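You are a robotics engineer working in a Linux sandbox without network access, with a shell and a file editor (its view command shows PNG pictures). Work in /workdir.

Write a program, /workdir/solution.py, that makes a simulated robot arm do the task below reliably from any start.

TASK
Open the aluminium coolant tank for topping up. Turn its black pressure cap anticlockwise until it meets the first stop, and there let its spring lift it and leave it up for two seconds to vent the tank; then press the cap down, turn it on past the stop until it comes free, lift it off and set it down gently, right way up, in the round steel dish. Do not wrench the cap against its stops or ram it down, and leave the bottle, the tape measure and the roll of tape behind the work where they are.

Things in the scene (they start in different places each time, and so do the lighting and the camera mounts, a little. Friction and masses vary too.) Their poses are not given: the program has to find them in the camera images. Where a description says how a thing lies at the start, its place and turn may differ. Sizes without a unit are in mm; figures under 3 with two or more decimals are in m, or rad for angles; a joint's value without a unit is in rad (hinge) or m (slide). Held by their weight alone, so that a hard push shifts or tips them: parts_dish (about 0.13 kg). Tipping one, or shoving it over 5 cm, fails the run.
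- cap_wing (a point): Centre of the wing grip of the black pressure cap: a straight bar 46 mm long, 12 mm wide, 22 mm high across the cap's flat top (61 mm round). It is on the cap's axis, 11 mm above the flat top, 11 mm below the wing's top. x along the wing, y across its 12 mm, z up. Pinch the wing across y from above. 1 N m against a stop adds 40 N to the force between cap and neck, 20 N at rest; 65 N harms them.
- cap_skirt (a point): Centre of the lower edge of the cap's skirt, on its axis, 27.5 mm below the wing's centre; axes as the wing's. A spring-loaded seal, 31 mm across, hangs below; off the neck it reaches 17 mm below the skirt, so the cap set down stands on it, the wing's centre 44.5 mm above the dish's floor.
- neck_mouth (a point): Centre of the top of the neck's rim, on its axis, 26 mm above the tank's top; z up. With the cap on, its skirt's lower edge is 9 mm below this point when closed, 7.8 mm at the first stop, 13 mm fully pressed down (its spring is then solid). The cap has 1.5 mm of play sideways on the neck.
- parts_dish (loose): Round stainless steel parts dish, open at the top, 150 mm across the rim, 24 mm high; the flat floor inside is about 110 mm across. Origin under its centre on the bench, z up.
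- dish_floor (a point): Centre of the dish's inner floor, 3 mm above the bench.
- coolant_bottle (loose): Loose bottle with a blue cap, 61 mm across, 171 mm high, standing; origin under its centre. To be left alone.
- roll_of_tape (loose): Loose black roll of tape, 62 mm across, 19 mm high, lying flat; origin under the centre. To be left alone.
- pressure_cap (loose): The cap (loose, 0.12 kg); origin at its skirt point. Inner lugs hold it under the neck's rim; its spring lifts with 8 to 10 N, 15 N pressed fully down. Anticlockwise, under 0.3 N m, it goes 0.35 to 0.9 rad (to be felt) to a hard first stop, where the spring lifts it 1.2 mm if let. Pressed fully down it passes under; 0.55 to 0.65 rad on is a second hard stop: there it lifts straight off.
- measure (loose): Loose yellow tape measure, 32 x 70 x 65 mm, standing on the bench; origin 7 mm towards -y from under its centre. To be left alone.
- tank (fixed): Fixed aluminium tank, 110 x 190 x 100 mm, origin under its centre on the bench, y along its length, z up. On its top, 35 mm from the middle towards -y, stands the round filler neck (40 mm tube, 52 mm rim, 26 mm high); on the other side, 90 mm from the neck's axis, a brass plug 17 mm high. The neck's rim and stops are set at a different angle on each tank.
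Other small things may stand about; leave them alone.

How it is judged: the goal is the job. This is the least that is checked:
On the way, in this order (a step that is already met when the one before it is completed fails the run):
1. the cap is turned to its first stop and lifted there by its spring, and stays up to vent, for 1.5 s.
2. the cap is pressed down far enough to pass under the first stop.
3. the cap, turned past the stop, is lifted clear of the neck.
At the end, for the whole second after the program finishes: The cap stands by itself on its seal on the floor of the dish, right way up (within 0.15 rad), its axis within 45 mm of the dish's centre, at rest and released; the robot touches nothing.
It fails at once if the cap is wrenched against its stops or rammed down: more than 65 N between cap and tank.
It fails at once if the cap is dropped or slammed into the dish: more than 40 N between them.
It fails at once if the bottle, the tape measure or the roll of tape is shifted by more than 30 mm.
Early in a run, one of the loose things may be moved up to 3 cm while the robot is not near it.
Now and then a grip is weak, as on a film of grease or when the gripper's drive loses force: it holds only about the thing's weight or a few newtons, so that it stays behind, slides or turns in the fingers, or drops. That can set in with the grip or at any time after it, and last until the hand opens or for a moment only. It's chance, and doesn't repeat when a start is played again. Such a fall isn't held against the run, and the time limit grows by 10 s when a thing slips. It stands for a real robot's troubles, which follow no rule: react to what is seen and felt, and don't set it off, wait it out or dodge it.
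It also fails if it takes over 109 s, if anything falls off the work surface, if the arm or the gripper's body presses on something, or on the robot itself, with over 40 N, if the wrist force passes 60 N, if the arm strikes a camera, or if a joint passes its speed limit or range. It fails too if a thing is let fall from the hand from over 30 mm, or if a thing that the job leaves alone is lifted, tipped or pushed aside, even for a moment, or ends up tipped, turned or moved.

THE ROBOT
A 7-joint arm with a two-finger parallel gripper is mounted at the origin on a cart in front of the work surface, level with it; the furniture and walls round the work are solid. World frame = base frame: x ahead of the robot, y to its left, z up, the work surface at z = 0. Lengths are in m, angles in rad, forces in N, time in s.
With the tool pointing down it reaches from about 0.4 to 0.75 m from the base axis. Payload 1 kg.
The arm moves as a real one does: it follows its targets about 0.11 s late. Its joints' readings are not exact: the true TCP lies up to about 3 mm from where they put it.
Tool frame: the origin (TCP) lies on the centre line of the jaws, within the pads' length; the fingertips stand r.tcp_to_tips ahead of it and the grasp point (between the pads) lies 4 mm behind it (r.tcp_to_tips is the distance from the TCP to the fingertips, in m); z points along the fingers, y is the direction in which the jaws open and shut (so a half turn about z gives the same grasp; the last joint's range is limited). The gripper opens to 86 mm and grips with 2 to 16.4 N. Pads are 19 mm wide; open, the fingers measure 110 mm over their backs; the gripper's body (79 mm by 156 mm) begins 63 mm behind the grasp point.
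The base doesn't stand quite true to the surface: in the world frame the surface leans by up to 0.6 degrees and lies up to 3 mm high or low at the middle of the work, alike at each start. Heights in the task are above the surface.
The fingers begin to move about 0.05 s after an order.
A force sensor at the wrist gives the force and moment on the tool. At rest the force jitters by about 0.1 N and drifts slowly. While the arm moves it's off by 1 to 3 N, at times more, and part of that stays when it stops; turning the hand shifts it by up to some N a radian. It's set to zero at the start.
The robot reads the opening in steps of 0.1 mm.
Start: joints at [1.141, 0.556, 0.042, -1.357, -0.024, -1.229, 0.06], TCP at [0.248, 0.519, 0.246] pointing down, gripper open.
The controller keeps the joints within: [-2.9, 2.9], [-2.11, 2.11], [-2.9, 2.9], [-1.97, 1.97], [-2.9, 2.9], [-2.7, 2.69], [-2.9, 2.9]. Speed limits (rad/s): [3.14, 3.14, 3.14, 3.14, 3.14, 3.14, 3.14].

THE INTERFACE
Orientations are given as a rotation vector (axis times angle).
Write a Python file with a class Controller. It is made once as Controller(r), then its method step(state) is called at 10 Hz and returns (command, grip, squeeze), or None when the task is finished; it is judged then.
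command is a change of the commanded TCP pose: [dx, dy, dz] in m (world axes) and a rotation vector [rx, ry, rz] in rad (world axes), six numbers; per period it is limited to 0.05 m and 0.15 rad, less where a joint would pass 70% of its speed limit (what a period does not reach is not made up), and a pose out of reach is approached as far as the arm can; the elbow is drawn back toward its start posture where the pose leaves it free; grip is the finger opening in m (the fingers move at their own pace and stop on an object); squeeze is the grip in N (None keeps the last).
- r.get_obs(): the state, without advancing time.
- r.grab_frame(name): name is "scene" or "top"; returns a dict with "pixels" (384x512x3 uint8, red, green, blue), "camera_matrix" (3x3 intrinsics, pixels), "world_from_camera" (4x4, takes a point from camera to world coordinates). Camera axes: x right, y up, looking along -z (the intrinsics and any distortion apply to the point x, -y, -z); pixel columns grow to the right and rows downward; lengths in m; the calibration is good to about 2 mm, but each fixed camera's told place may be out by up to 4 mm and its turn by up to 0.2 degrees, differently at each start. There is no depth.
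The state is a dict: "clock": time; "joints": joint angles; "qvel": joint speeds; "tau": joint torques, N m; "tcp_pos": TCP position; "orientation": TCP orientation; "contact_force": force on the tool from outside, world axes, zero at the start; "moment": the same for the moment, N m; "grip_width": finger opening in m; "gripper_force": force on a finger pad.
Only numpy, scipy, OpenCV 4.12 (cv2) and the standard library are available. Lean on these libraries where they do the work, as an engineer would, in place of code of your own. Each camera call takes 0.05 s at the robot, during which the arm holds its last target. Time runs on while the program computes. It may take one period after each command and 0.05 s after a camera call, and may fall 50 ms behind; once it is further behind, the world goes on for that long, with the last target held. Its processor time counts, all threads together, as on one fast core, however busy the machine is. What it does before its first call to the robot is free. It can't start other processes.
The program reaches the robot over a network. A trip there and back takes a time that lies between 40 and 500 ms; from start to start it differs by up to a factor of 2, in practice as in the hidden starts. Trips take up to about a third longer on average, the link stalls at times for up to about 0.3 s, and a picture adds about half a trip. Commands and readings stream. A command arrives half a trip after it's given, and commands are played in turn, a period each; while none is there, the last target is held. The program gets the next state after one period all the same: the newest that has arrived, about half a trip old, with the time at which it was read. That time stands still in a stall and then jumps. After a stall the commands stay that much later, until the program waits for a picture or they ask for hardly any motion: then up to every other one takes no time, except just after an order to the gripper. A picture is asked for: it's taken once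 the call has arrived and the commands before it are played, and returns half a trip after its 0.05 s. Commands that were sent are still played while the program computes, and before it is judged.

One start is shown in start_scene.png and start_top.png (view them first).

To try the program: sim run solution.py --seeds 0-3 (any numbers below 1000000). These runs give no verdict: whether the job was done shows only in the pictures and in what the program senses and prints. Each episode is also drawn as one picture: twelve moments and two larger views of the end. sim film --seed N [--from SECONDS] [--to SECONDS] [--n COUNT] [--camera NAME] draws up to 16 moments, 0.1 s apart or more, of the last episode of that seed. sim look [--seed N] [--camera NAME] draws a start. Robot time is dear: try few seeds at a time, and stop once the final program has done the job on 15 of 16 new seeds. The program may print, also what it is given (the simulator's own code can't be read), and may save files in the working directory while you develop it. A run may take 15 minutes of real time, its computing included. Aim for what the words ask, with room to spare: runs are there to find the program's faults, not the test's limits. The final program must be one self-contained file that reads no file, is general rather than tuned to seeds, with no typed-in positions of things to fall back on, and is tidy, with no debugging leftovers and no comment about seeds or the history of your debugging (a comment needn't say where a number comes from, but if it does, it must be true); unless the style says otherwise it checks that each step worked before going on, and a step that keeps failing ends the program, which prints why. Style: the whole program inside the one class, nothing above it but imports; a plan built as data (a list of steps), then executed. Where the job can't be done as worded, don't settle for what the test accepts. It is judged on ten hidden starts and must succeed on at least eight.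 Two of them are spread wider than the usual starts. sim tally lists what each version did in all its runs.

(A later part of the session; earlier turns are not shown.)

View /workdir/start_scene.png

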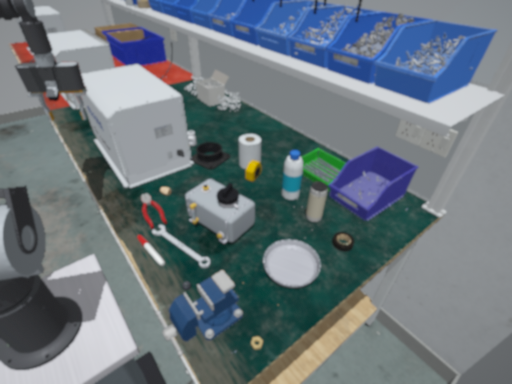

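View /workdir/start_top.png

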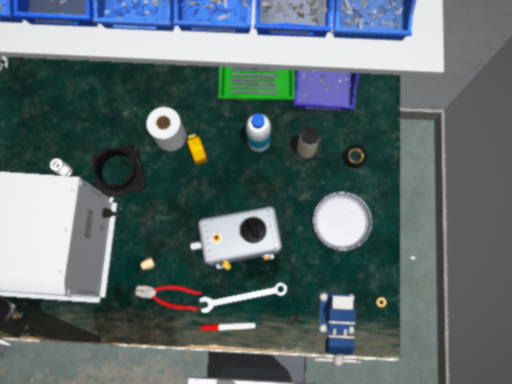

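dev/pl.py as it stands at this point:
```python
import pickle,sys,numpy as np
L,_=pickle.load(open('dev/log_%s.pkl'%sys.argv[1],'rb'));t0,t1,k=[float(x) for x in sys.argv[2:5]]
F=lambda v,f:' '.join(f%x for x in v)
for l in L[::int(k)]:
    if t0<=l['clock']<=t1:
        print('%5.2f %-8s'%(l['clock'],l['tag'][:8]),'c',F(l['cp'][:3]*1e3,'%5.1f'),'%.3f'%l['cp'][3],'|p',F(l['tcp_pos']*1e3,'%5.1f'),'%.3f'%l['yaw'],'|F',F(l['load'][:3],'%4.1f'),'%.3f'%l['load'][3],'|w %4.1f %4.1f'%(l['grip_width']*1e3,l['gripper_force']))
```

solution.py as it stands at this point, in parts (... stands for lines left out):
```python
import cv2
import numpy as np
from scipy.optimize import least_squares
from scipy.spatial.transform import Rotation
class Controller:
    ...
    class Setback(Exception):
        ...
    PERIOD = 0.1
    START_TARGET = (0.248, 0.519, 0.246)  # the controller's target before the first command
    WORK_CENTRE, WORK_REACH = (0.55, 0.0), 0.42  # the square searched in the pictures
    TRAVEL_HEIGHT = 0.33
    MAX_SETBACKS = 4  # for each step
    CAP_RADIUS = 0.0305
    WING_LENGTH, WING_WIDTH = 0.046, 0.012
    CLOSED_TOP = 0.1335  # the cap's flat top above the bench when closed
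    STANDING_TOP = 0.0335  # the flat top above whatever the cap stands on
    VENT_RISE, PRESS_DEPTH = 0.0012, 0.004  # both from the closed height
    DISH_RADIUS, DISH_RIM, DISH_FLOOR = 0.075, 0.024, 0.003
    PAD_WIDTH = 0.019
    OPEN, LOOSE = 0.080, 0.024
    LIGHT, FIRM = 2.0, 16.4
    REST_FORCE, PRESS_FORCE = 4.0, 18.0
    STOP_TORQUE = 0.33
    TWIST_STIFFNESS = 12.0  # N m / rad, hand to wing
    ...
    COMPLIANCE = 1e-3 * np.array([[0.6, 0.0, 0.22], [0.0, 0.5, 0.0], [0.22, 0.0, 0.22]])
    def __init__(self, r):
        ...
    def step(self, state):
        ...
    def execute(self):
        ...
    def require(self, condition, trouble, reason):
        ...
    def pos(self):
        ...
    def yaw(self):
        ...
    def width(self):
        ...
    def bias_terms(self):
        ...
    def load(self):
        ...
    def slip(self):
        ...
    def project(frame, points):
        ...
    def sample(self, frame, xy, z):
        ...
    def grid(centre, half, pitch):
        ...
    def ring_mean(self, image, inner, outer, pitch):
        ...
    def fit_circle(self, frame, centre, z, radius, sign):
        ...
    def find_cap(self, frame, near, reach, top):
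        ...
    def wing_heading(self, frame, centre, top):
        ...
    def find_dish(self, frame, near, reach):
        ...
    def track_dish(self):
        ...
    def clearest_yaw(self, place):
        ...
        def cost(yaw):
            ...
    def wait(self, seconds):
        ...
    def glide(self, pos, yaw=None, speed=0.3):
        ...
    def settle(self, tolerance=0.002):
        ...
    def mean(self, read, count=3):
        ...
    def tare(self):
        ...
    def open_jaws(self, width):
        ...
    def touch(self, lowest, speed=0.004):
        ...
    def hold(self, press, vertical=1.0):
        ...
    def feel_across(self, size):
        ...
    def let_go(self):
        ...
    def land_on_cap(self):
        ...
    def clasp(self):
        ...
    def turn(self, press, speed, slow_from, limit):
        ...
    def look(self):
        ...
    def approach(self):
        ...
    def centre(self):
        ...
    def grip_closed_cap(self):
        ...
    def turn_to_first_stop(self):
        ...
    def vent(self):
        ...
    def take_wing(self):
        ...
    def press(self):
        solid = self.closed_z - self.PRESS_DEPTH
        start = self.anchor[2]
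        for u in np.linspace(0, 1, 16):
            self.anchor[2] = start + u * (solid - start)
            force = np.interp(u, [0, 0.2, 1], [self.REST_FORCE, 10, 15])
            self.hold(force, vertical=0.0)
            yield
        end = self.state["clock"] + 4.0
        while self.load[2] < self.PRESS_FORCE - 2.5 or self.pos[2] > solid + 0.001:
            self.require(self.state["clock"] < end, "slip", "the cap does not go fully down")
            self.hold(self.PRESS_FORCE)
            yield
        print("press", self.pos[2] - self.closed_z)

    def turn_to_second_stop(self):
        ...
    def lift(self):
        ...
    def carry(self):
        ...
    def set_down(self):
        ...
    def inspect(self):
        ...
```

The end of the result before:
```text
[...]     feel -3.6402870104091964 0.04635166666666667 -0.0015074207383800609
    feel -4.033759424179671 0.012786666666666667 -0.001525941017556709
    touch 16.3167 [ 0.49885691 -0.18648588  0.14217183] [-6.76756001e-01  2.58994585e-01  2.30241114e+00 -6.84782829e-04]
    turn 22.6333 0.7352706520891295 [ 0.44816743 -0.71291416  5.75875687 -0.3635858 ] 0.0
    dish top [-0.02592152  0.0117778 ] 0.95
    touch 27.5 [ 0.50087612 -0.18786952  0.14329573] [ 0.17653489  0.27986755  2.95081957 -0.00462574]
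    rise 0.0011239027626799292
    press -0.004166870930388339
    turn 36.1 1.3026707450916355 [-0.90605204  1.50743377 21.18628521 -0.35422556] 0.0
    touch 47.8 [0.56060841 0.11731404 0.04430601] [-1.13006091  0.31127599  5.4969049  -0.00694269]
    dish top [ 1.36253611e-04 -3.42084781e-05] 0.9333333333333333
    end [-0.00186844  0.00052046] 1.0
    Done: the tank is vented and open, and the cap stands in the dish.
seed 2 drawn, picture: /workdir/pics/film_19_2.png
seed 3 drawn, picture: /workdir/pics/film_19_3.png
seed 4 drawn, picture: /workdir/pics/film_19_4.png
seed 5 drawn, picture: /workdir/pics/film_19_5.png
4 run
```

```bash
cd /workdir; python3 dev/plot.py 121955231:8:50 75566939:8:50 74531168:8:50 74704380:8:50
```

View /workdir/dev/z.png

View /workdir/pics/film_19_3.png

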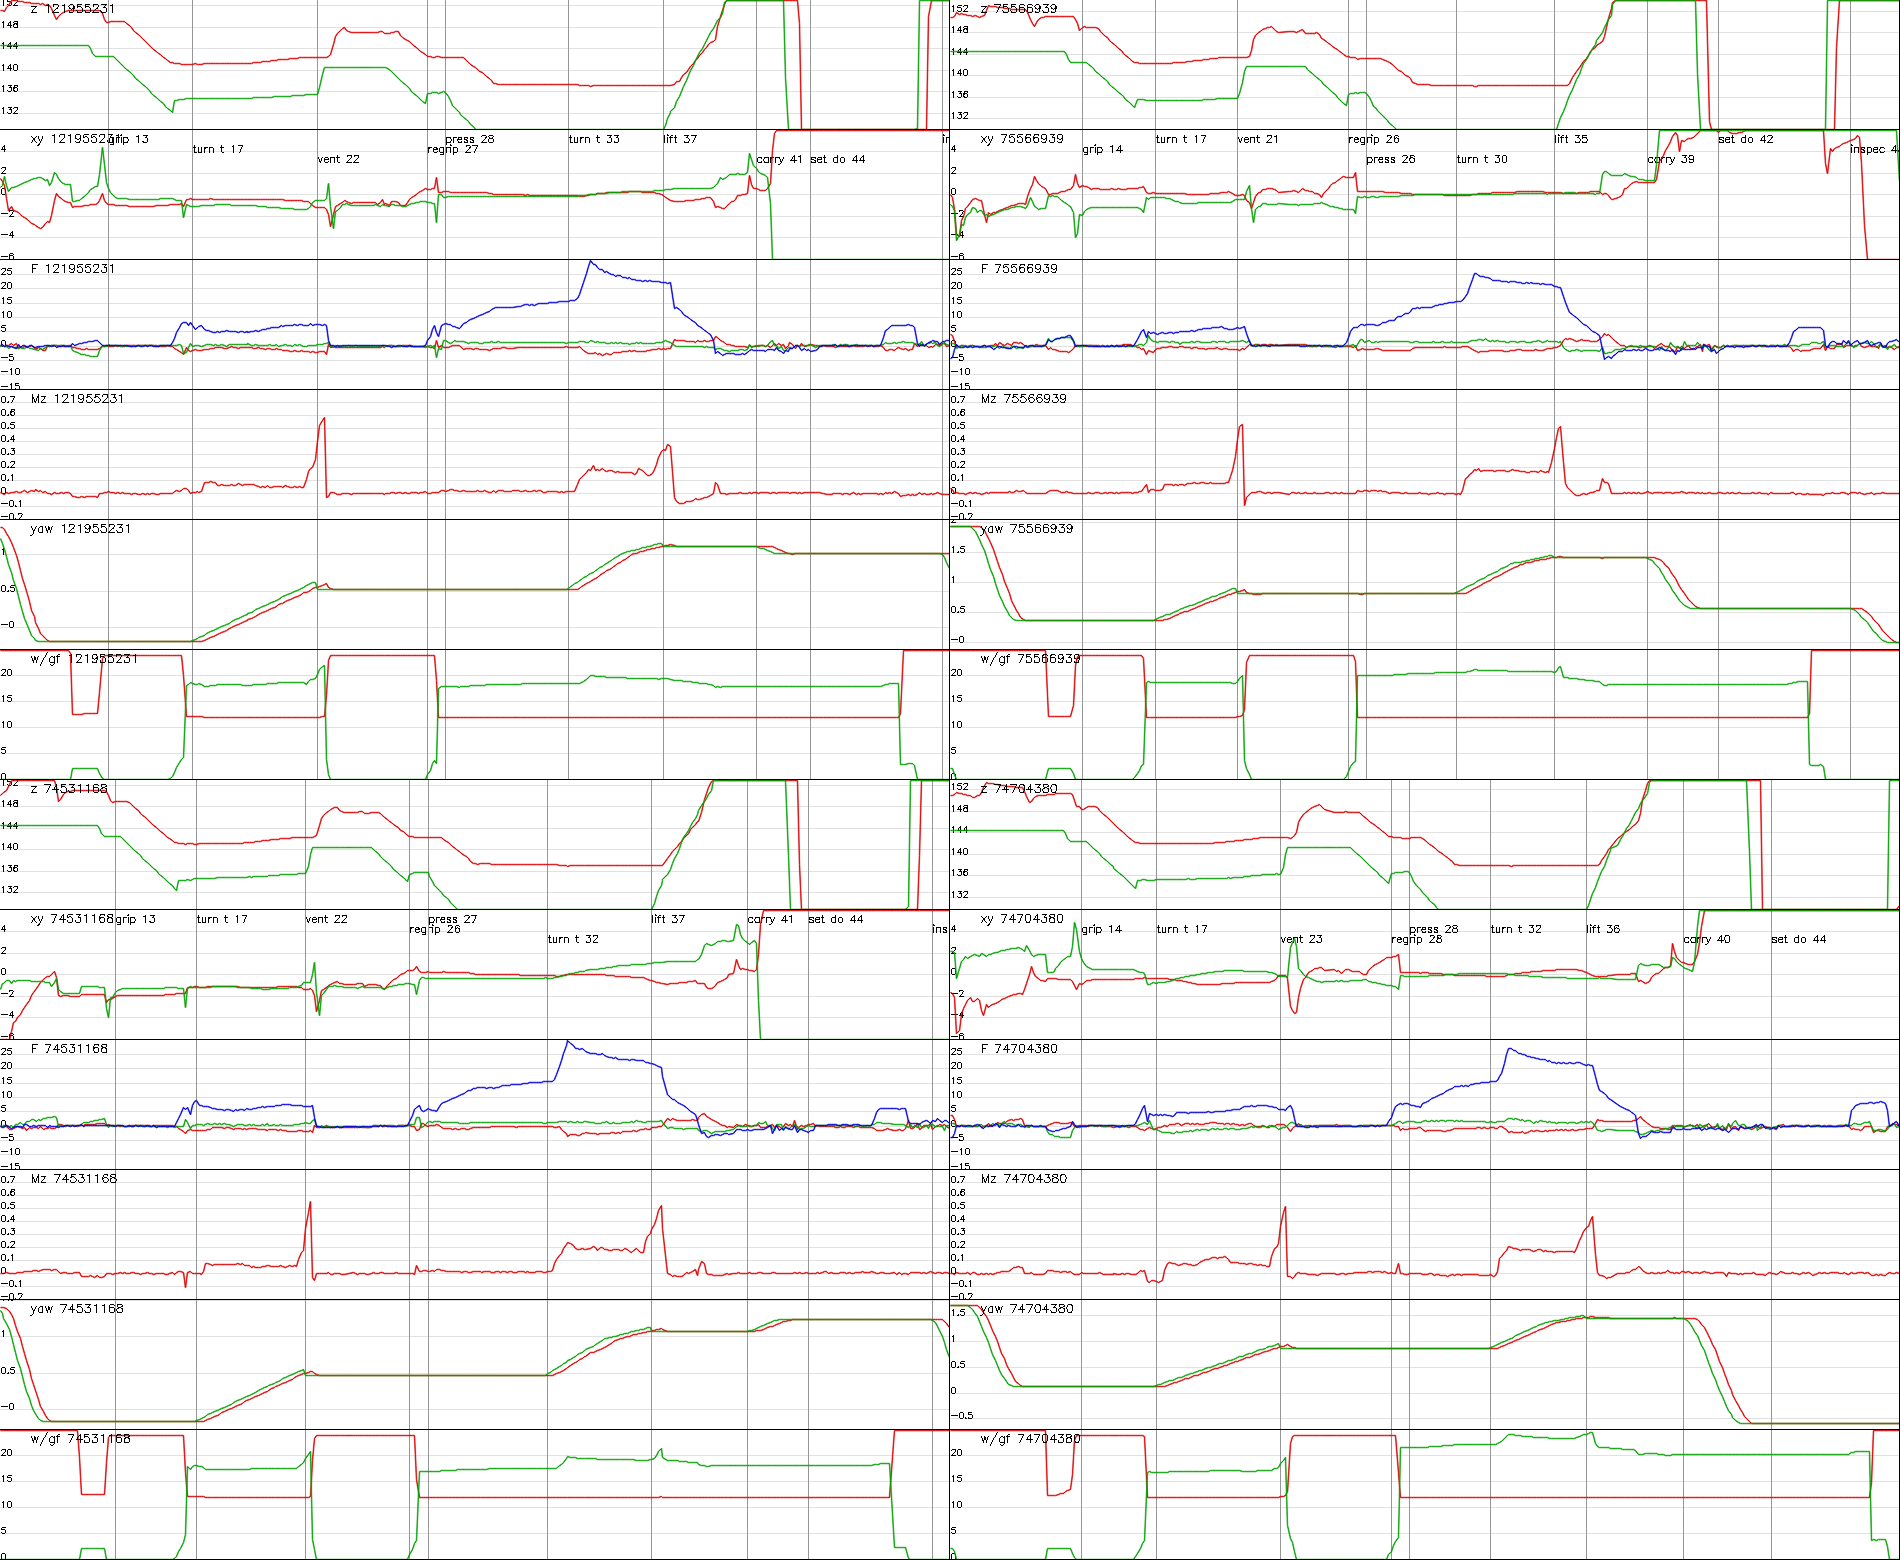

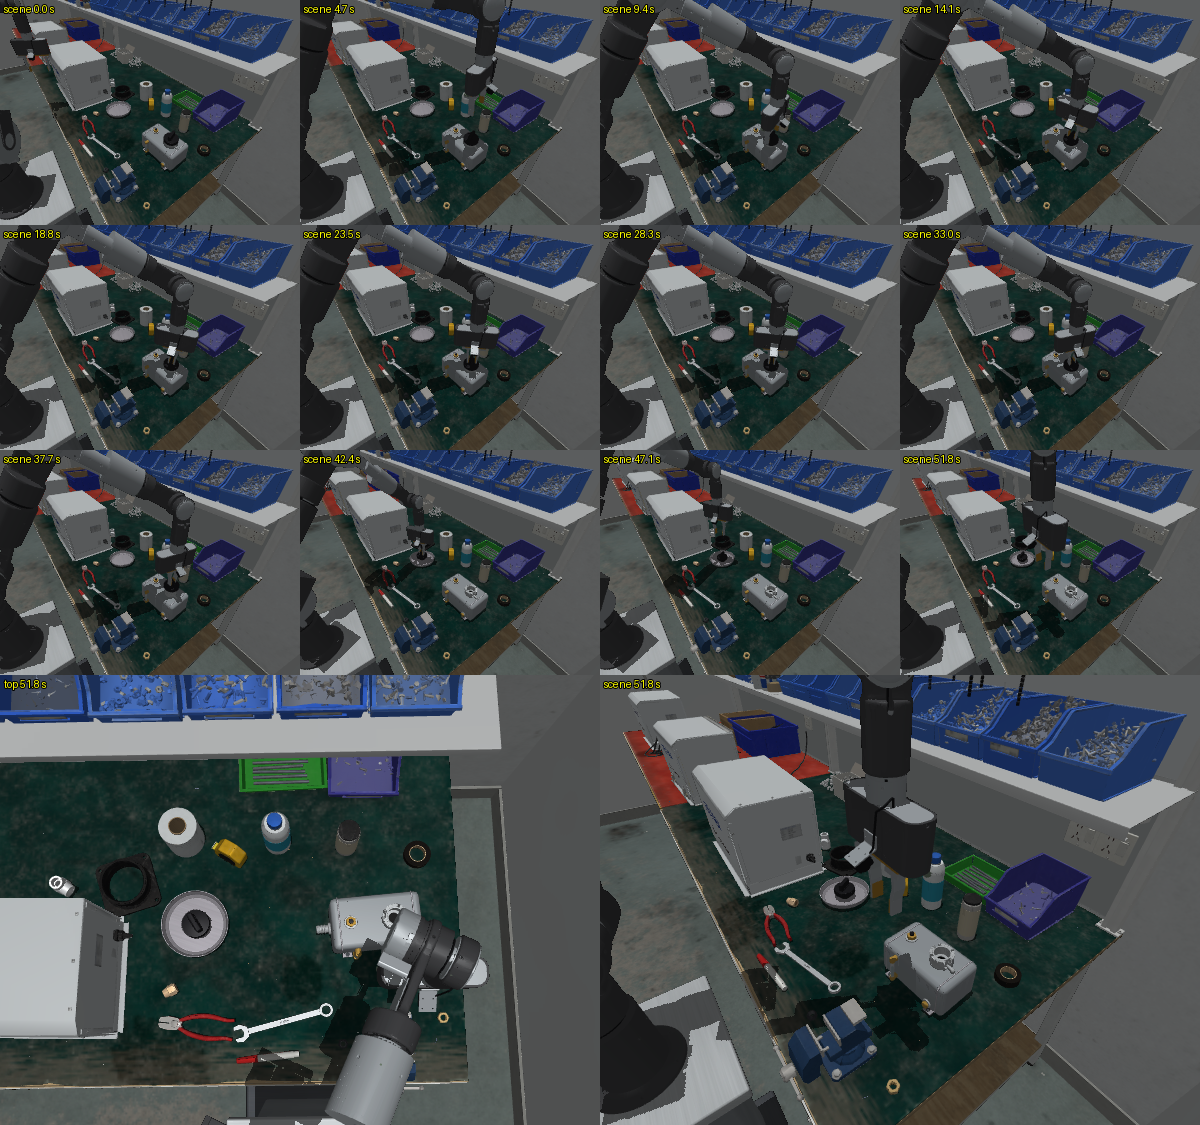

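```bash
cd /workdir; python3 - <<'E'
s=open('solution.py').read()
s=s.replace('''        while self.load[2] < self.PRESS_FORCE - 2.5 or self.pos[2] > solid + 0.001:
''','''        while self.load[2] < 11 or self.pos[2] > solid + 0.0007:
''').replace('''        print("press", self.pos[2] - self.closed_z)
''','''        self.windup[2] = 0.0  # friction in the joints gives way once the hand turns
        print("press", self.pos[2] - self.closed_z)
''')
open('solution.py','w').write(s)
E
cat > dev/drop.py <<'E'

_B2 = Controller
class Controller(_B2):
    def carry(s):
        import os
        k=2+os.urandom(1)[0]%14; print('drop at',k)
        for i,_ in enumerate(super().carry()):
            if i==k: s.grip=0.016
            if i==k+6: break
            yield
        yield from s.glide([*s.target[:2],.33]); yield from s.glide([*s.START_TARGET[:2],.33],1.1,.4); yield from s.settle(.004)
        s.r.grab_frame('top'); s.r.grab_frame('scene'); s.plan=[]
E
cat solution.py dev/wrap.py dev/drop.py > dev/dropper.py; sim run dev/dropper.py --seeds 6-9
```

```text
seed 6: ran (56.64 s)
  peaks (forces smoothed over 0.04 s; joint_speed as a share of its limit): {'wrist_N': 29.19, 'joint_speed': 0.41}
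  printed:
    LOG 233260007
    [0.47400889 0.13252074] 0.158103041255269 [ 0.61351039 -0.06386798]
    feel -2.8856236413880745 0.046168999999999995 -0.0013206994804463856
    feel 2.572464807905734 0.012329999999999999 0.0003276526408491631
    touch 15.6917 [0.47576354 0.13258325 0.1412787 ] [-0.57302231  0.27537524  2.47552609 -0.01241667]
    turn 20.6917 0.46518899261534874 [-0.86202228  1.21000373  5.54670864 -0.12010708] 0.07173684210526317
    20.7 s, turn to first stop: the wing turned in the jaws after 0.47 rad, at 0.12 N m
    touch 23.6 [0.47698385 0.13257086 0.14234406] [-0.27780494  0.03051335  3.34625611 -0.00563689]
    turn 25.1833 0.4689486842153202 [-1.57860731  2.28810428  9.51250304 -0.42321264] 0.0
    dish top [ 0.02330053 -0.00272224] 0.9666666666666667
    touch 30.1333 [0.47675222 0.13325521 0.14243581] [-3.55561825e-01  1.28134150e-01  1.76481691e+00 -1.01204545e-03]
    rise 0.0011571122000572642
    press -0.003377762768767334
    turn 33.5333 0.44558353146879615 [-6.08963533e-01  9.60120427e-01  1.96505066e+01 -1.37585435e-02] 0.07894736842105264
    33.5 s, turn to second stop: held up -0.02 rad past the first stop, at 0.01 N m
    touch 36.9333 [0.47762373 0.13340943 0.14239124] [-5.96594260e-01 -5.34827710e-02  2.64289856e+00 -1.07281551e-03]
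    press -0.0034113863347999263
    turn 44.4333 1.0673378097383817 [-0.83983507  1.44500091 19.14735503 -0.34039954] 0.006842105263157826
    drop at 10
    Done: the tank is vented and open, and the cap stands in the dish.
seed 7: ran (46.21 s)
  peaks (forces smoothed over 0.04 s; joint_speed as a share of its limit): {'wrist_N': 26.26, 'joint_speed': 0.46}
  printed:
    LOG 235302741
    [ 0.5218307 -0.1402061] 0.0015253563582251564 [0.48598884 0.14333586]
    feel 0.8803591641505593 0.046032 0.00028753610217147063
    feel -3.996801922261252 0.012375666666666665 -0.0013589673856543583
    touch 17.4083 [ 0.5221758  -0.1421074   0.14218046] [-0.37986588  0.08740447  1.55967633 -0.00553459]
    turn 23.0083 0.5880093698167437 [-2.60776969  1.54399915  7.83102669 -0.45364812] 0.0
    dish top [-0.01380002 -0.00742134] 1.0
    touch 27.8417 [ 0.5236181  -0.14335076  0.14335446] [ 2.64616563e-02  3.54029765e-02  1.78199584e+00 -1.32921069e-03]
    rise 0.0011740046781745783
    press -0.003921888852332717
    turn 35.05 1.1785135022666733 [-0.96612461  1.44911982 20.3604114  -0.34232831] 0.0
    drop at 11
    Done: the tank is vented and open, and the cap stands in the dish.
seed 8: ran (46.86 s)
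  peaks (forces smoothed over 0.04 s; joint_speed as a share of its limit): {'wrist_N': 23.71, 'joint_speed': 0.43}
  printed:
    LOG 389347383
    [0.59675464 0.09906522] 0.5131040324901176 [ 0.52353408 -0.14951958]
    feel -4.049149413832509 0.050552999999999994 -0.0030157623107750497
    feel 0.020297274726176463 0.012055999999999999 -0.0004965346634691614
    touch 15.8333 [0.60018944 0.0996574  0.14175875] [-0.55422384 -0.08670064  1.91062762 -0.0033679 ]
    turn 21.725 0.6438106363975674 [-2.13612847  0.9080638   6.81444371 -0.3726278 ] 0.0
    dish top [0.01538725 0.00286466] 0.9833333333333333
    touch 26.5583 [0.60115953 0.09951307 0.14291349] [-0.17651001  0.19511144  2.10487376 -0.00345107]
    rise 0.0011547407332927473
    press -0.003492388463943813
    turn 33.7417 1.2298684807241043 [-0.37725245  1.36676992 19.30166755 -0.37278968] 0.0
    drop at 15
    Done: the tank is vented and open, and the cap stands in the dish.
seed 9: ran (50.86 s, 0.07 s of it while the program computed)
  peaks (forces smoothed over 0.04 s; joint_speed as a share of its limit): {'wrist_N': 27.16, 'joint_speed': 0.44}
  printed:
    LOG 233528108
    [ 0.57275806 -0.06671158] 0.5730433046238885 [0.5096205  0.16209947]
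    feel 4.199906941324946 0.05196866666666666 0.0038534384206317385
    feel 0.8558594804823029 0.012055999999999999 -0.0003593886676267477
    touch 15.8333 [ 0.57024745 -0.06960639  0.14209979] [-0.44019729  0.55236754  2.76829351 -0.01219303]
    turn 21.0417 0.5655985740070366 [-1.882862    0.78750255  7.13168241 -0.45825838] 0.0
    dish top [0.01879905 0.00777035] 1.0
    touch 25.7417 [ 0.57074904 -0.07075549  0.14325878] [-2.52964784e-01  2.63252042e-01  2.70702763e+00  1.24653593e-03]
    rise 0.0011589848223363675
    press -0.003670260977176404
    turn 28.5417 0.44325076186807766 [ 7.77106061e-02  7.31748408e-01  1.30092460e+01 -3.70588028e-03] 0.12221052631578946
    28.5 s, turn to second stop: held up -0.12 rad past the first stop, at 0.00 N m
    touch 31.95 [ 0.5708848  -0.07159847  0.14324009] [-7.96409731e-01  2.55034345e-01  2.81791221e+00  1.26936687e-03]
    press -0.003378165691544338
    turn 39.35 1.1442804245507736 [ 0.73699754  1.19759472 18.97610468 -0.35352405] 0.0
    drop at 13
    Done: the tank is vented and open, and the cap stands in the dish.
seed 6 drawn, picture: /workdir/pics/film_23_6.png
seed 7 drawn, picture: /workdir/pics/film_23_7.png
seed 8 drawn, picture: /workdir/pics/film_23_8.png
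seed 9 drawn, picture: /workdir/pics/film_23_9.png
4 run
```

```bash
cd /workdir; python3 dev/plot.py 233260007:14:50 233528108:14:45;python3 dev/pl.py 233528108 25.5 30 1; python3 dev/pl.py 233260007 16 21 2; cat > dev/d.py <<'E'
import pickle,cv2,numpy as np
o=[]
for i in(233260007,235302741,389347383,233528108):
    L,F=pickle.load(open(f'dev/log_{i}.pkl','rb'))
    o.append(np.vstack([cv2.resize(F[-2][2]['pixels'][100:330,110:400],None,fx=1.75,fy=1.75,interpolation=2),cv2.resize(F[-1][2]['pixels'][110:340,110:400],None,fx=1.75,fy=1.75,interpolation=2)]))
cv2.imwrite('dev/d.png',np.hstack(o)[...,::-1])
E
python3 dev/d.py
```

View /workdir/dev/z.png

View /workdir/dev/d.png

```text
25.52 vent     c 569.5 -70.2 141.3 1.139 |p 571.3 -70.8 144.0 1.138 |F  0.3 -0.1  0.2 0.001 |w 24.0  0.0
25.65 vent     c 569.5 -70.2 140.9 1.139 |p 570.7 -70.7 143.3 1.138 |F -0.1  0.1  1.2 0.004 |w 24.0  0.4
25.74 regrip a c 569.8 -70.6 142.3 1.139 |p 570.7 -70.8 143.3 1.138 |F -0.3  0.3  2.7 0.001 |w 24.0  1.3
25.84 regrip a c 569.9 -70.6 142.4 1.139 |p 570.8 -70.8 143.2 1.138 |F -0.7  0.4  4.4 0.006 |w 24.0  2.2
25.94 regrip a c 569.9 -70.7 142.4 1.139 |p 571.1 -70.9 143.1 1.138 |F -0.2  0.1  5.3 -0.014 |w 23.3  2.8
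26.03 regrip a c 569.3 -70.2 142.3 1.139 |p 569.4 -70.4 142.8 1.136 |F -4.4  3.2  7.7 -0.030 |w 11.9 19.6
26.12 regrip a c 569.7 -70.3 142.5 1.139 |p 569.6 -70.4 142.9 1.137 |F -1.9  2.0  7.2 -0.014 |w 11.9 20.2
26.25 regrip a c 569.6 -70.4 142.5 1.139 |p 569.6 -70.2 143.0 1.138 |F -2.1  1.5  7.2 -0.024 |w 12.1  5.0
26.32 regrip a c 569.7 -70.4 142.5 1.139 |p 569.7 -70.4 143.1 1.138 |F -1.6  1.2  6.6 -0.008 |w 12.5  4.3
26.45 regrip a c 569.7 -70.4 142.5 1.139 |p 569.7 -70.5 143.1 1.138 |F -1.4  1.1  6.4 -0.011 |w 12.6  4.0
26.55 press    c 569.5 -70.4 142.4 1.139 |p 569.7 -70.4 143.1 1.138 |F -1.4  1.0  6.5 -0.022 |w 12.6  4.0
26.64 press    c 569.1 -70.3 141.6 1.139 |p 569.7 -70.5 143.1 1.138 |F -1.4  1.2  6.3 -0.011 |w 12.6  3.9
26.75 press    c 568.6 -70.2 140.8 1.139 |p 569.7 -70.4 143.1 1.138 |F -1.4  1.1  6.1 -0.010 |w 12.6  3.9
26.84 press    c 568.1 -70.2 140.0 1.139 |p 569.7 -70.4 143.1 1.138 |F -1.3  1.0  6.2 -0.017 |w 12.6  3.9
26.95 press    c 568.1 -70.1 139.6 1.139 |p 569.7 -70.4 143.1 1.138 |F -1.1  1.0  6.2 -0.017 |w 12.5  3.9
27.04 press    c 567.9 -70.1 139.1 1.139 |p 569.6 -70.4 143.0 1.138 |F -1.4  1.1  7.8 -0.007 |w 12.3  4.6
27.15 press    c 567.8 -70.1 138.7 1.139 |p 569.6 -70.5 142.6 1.139 |F -1.2  0.9  8.3 -0.010 |w 12.5  4.7
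27.25 press    c 567.7 -70.1 138.2 1.139 |p 569.9 -70.8 142.5 1.139 |F -1.0  0.9  8.4 -0.006 |w 13.4  4.5
27.35 press    c 567.7 -70.1 137.8 1.139 |p 570.0 -70.9 142.3 1.139 |F -0.8  0.8  8.6 -0.005 |w 13.8  4.5
27.43 press    c 567.6 -70.1 137.4 1.139 |p 570.0 -70.9 142.2 1.139 |F -0.8  0.7  8.7 -0.005 |w 13.8  4.5
27.54 press    c 567.5 -70.1 136.9 1.139 |p 570.0 -71.0 141.9 1.139 |F -0.7  0.6  9.2 -0.007 |w 14.0  4.7
27.64 press    c 567.4 -70.1 136.5 1.139 |p 570.0 -71.0 141.4 1.139 |F -0.8  0.7  9.7 0.001 |w 14.0  5.0
27.75 press    c 567.3 -70.0 136.1 1.139 |p 570.1 -71.0 141.1 1.139 |F -0.7  0.9 10.1 -0.005 |w 14.1  5.2
27.85 press    c 567.2 -70.0 135.6 1.139 |p 570.1 -71.0 140.8 1.139 |F -0.7  0.9 10.2 -0.000 |w 14.2  5.4
27.95 press    c 567.1 -70.0 135.2 1.139 |p 570.1 -71.0 140.5 1.139 |F -0.8  0.8 10.6 -0.004 |w 14.2  5.5
28.04 press    c 567.0 -70.0 134.7 1.139 |p 570.1 -71.0 140.2 1.139 |F -1.0  0.7 10.9 0.004 |w 14.2  5.7
28.14 press    c 565.8 -69.8 133.6 1.139 |p 570.1 -71.0 139.9 1.139 |F -0.9  0.8 11.2 -0.006 |w 14.4  5.9
28.24 press    c 565.7 -69.8 133.5 1.139 |p 570.2 -71.1 139.6 1.139 |F -1.0  0.8 11.5 0.004 |w 14.4  6.0
28.35 press    c 565.7 -69.8 133.4 1.139 |p 570.2 -71.1 139.3 1.139 |F -0.8  0.9 12.1 0.000 |w 14.5  6.2
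28.43 press    c 565.7 -69.8 133.4 1.139 |p 570.2 -71.1 138.8 1.139 |F -0.2  0.9 12.8 -0.001 |w 14.5  6.4
28.54 regrip a c 565.7 -69.8 133.4 1.016 |p 570.1 -71.1 138.4 1.139 |F  0.1  0.7 13.0 -0.004 |w 14.5  6.6
28.64 regrip a c 565.9 -69.9 134.2 1.016 |p 570.1 -71.1 138.4 1.139 |F  0.2  0.8 13.2 -0.004 |w 14.5  6.6
28.75 regrip a c 566.6 -70.0 136.2 1.016 |p 570.3 -71.3 138.4 1.133 |F  0.9  0.8 12.7 0.036 |w 15.6  6.4
28.84 regrip a c 567.4 -70.3 138.9 1.016 |p 571.3 -72.7 138.6 1.065 |F  2.6 -1.1 12.9 0.040 |w 22.5  6.3
28.94 regrip a c 568.4 -70.6 141.8 1.016 |p 570.7 -72.4 138.2 1.031 |F  2.0 -0.8 12.7 0.060 |w 23.7  6.5
29.04 regrip a c 569.2 -70.8 144.5 1.016 |p 570.7 -72.4 139.0 1.024 |F  2.3 -0.8 12.1 0.068 |w 23.8  6.1
29.14 regrip a c 569.9 -71.0 146.5 1.016 |p 570.8 -72.4 140.0 1.021 |F  2.6 -0.9 11.1 0.062 |w 23.8  5.5
29.24 regrip a c 570.1 -71.1 147.3 1.016 |p 570.8 -72.4 141.1 1.020 |F  2.4 -0.9  9.7 0.064 |w 24.0  4.8
29.34 regrip a c 570.1 -71.1 147.3 1.016 |p 570.9 -72.4 142.4 1.019 |F  2.0 -1.1  8.2 0.049 |w 24.0  4.1
29.44 regrip a c 570.1 -71.1 147.3 1.016 |p 570.9 -72.3 143.2 1.018 |F  2.6 -1.0  5.6 -0.001 |w 24.0  2.7
29.53 regrip a c 570.1 -71.1 147.3 1.016 |p 570.8 -72.2 143.3 1.017 |F  3.0 -0.8  3.8 0.019 |w 24.0  1.8
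29.64 regrip a c 570.1 -71.1 147.3 1.016 |p 570.0 -71.8 143.4 1.016 |F  2.3 -1.2  3.9 0.002 |w 24.0  1.7
29.73 regrip a c 570.1 -71.1 147.3 1.016 |p 567.2 -70.5 143.6 1.016 |F -1.5  0.7  2.0 0.002 |w 24.0  0.2
29.85 regrip a c 570.1 -71.1 147.3 1.016 |p 567.3 -70.0 144.1 1.017 |F  0.0  0.1 -0.2 0.001 |w 24.0  0.0
29.94 regrip a c 570.1 -71.1 147.3 1.016 |p 567.7 -70.7 145.3 1.016 |F -0.1  0.4  0.2 -0.002 |w 24.0  0.0
16.00 grip     c 474.8 132.4 140.5 0.158 |p 475.9 132.5 141.0 0.158 |F -1.8  0.2  7.1 -0.016 |w 24.0  3.5
16.19 grip     c 475.0 132.2 140.7 0.158 |p 476.1 133.2 141.0 0.162 |F -1.1 -2.0  8.4 -0.054 |w 11.9 19.1
16.40 grip     c 474.9 132.6 140.7 0.158 |p 476.2 132.9 141.0 0.158 |F -1.6  1.7  7.5 -0.007 |w 11.9 19.0
16.60 turn to  c 474.8 132.5 140.5 0.188 |p 476.4 133.0 141.1 0.158 |F -0.9  1.2  4.4 -0.016 |w 11.9  8.6
16.79 turn to  c 474.9 132.5 140.6 0.218 |p 476.5 133.0 141.1 0.158 |F -0.3  1.1  4.3 -0.016 |w 11.9  8.7
16.99 turn to  c 474.9 132.5 140.6 0.248 |p 476.5 133.1 141.1 0.166 |F -0.5  0.8  4.3 -0.079 |w 11.9  8.7
17.05 turn to  c 474.9 132.5 140.6 0.263 |p 476.5 133.1 141.1 0.174 |F -0.4  0.7  4.2 -0.082 |w 12.1  8.7
17.40 turn to  c 474.9 132.8 140.6 0.293 |p 476.3 132.9 141.2 0.230 |F  0.6  2.3  3.9 -0.084 |w 11.9  8.6
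17.59 turn to  c 474.9 132.9 140.6 0.323 |p 475.9 132.6 141.3 0.259 |F  0.6  1.9  4.4 -0.064 |w 11.9  8.7
17.80 turn to  c 474.9 132.9 140.6 0.353 |p 475.8 132.4 141.4 0.290 |F  0.6  1.5  4.5 -0.071 |w 11.9  8.7
17.98 turn to  c 474.9 133.0 140.6 0.383 |p 475.6 132.4 141.4 0.317 |F  0.3  1.6  4.8 -0.078 |w 11.9  8.7
18.20 turn to  c 475.0 133.0 140.7 0.413 |p 475.5 132.4 141.5 0.349 |F -0.1  1.5  5.6 -0.085 |w 12.1  8.7
18.39 turn to  c 475.0 133.1 140.8 0.443 |p 475.4 132.4 141.6 0.378 |F -0.1  1.5  5.9 -0.097 |w 12.1  8.7
18.58 turn to  c 475.1 133.2 140.8 0.473 |p 475.4 132.5 141.7 0.406 |F -0.2  1.7  6.1 -0.107 |w 12.1  8.7
18.78 turn to  c 475.2 133.3 140.9 0.503 |p 475.4 132.5 141.8 0.437 |F -0.3  1.6  6.4 -0.096 |w 12.1  8.7
18.99 turn to  c 475.2 133.4 141.0 0.533 |p 475.4 132.5 141.9 0.468 |F -0.6  1.5  6.5 -0.096 |w 12.1  8.7
19.19 turn to  c 475.3 133.5 141.1 0.563 |p 475.4 132.5 142.0 0.498 |F -0.8  1.6  6.7 -0.085 |w 12.1  8.7
19.40 turn to  c 475.4 133.5 141.2 0.593 |p 475.4 132.6 142.1 0.529 |F -0.7  1.4  6.7 -0.080 |w 12.1  8.8
19.57 turn to  c 475.4 133.6 141.2 0.623 |p 475.4 132.6 142.2 0.556 |F -0.8  1.3  6.9 -0.077 |w 12.1  8.7
19.80 turn to  c 475.5 133.7 141.3 0.653 |p 475.4 132.6 142.2 0.589 |F -0.6  1.3  6.4 -0.073 |w 12.1  8.7
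19.99 turn to  c 475.5 133.8 141.3 0.683 |p 475.4 132.6 142.2 0.617 |F -0.9  1.5  6.5 -0.097 |w 12.2  8.7
20.15 turn to  c 475.6 133.9 141.4 0.713 |p 475.5 132.7 142.2 0.641 |F -0.7  1.8  6.2 -0.107 |w 12.5  8.6
20.39 turn to  c 475.5 133.9 141.4 0.728 |p 475.5 132.7 142.2 0.675 |F -1.0  1.5  5.8 -0.122 |w 13.0  8.6
20.58 turn to  c 475.6 133.9 141.4 0.758 |p 475.5 132.7 142.2 0.692 |F -0.7  1.2  6.1 -0.125 |w 13.3  8.7
20.79 grip     c 475.6 133.6 142.7 0.623 |p 475.5 132.8 142.2 0.711 |F -0.8  1.2  5.4 -0.121 |w 13.7  8.7
21.00 grip     c 475.5 132.7 146.5 0.623 |p 475.6 132.8 142.2 0.738 |F -1.3  1.2  6.1 -0.121 |w 14.1  8.8
```

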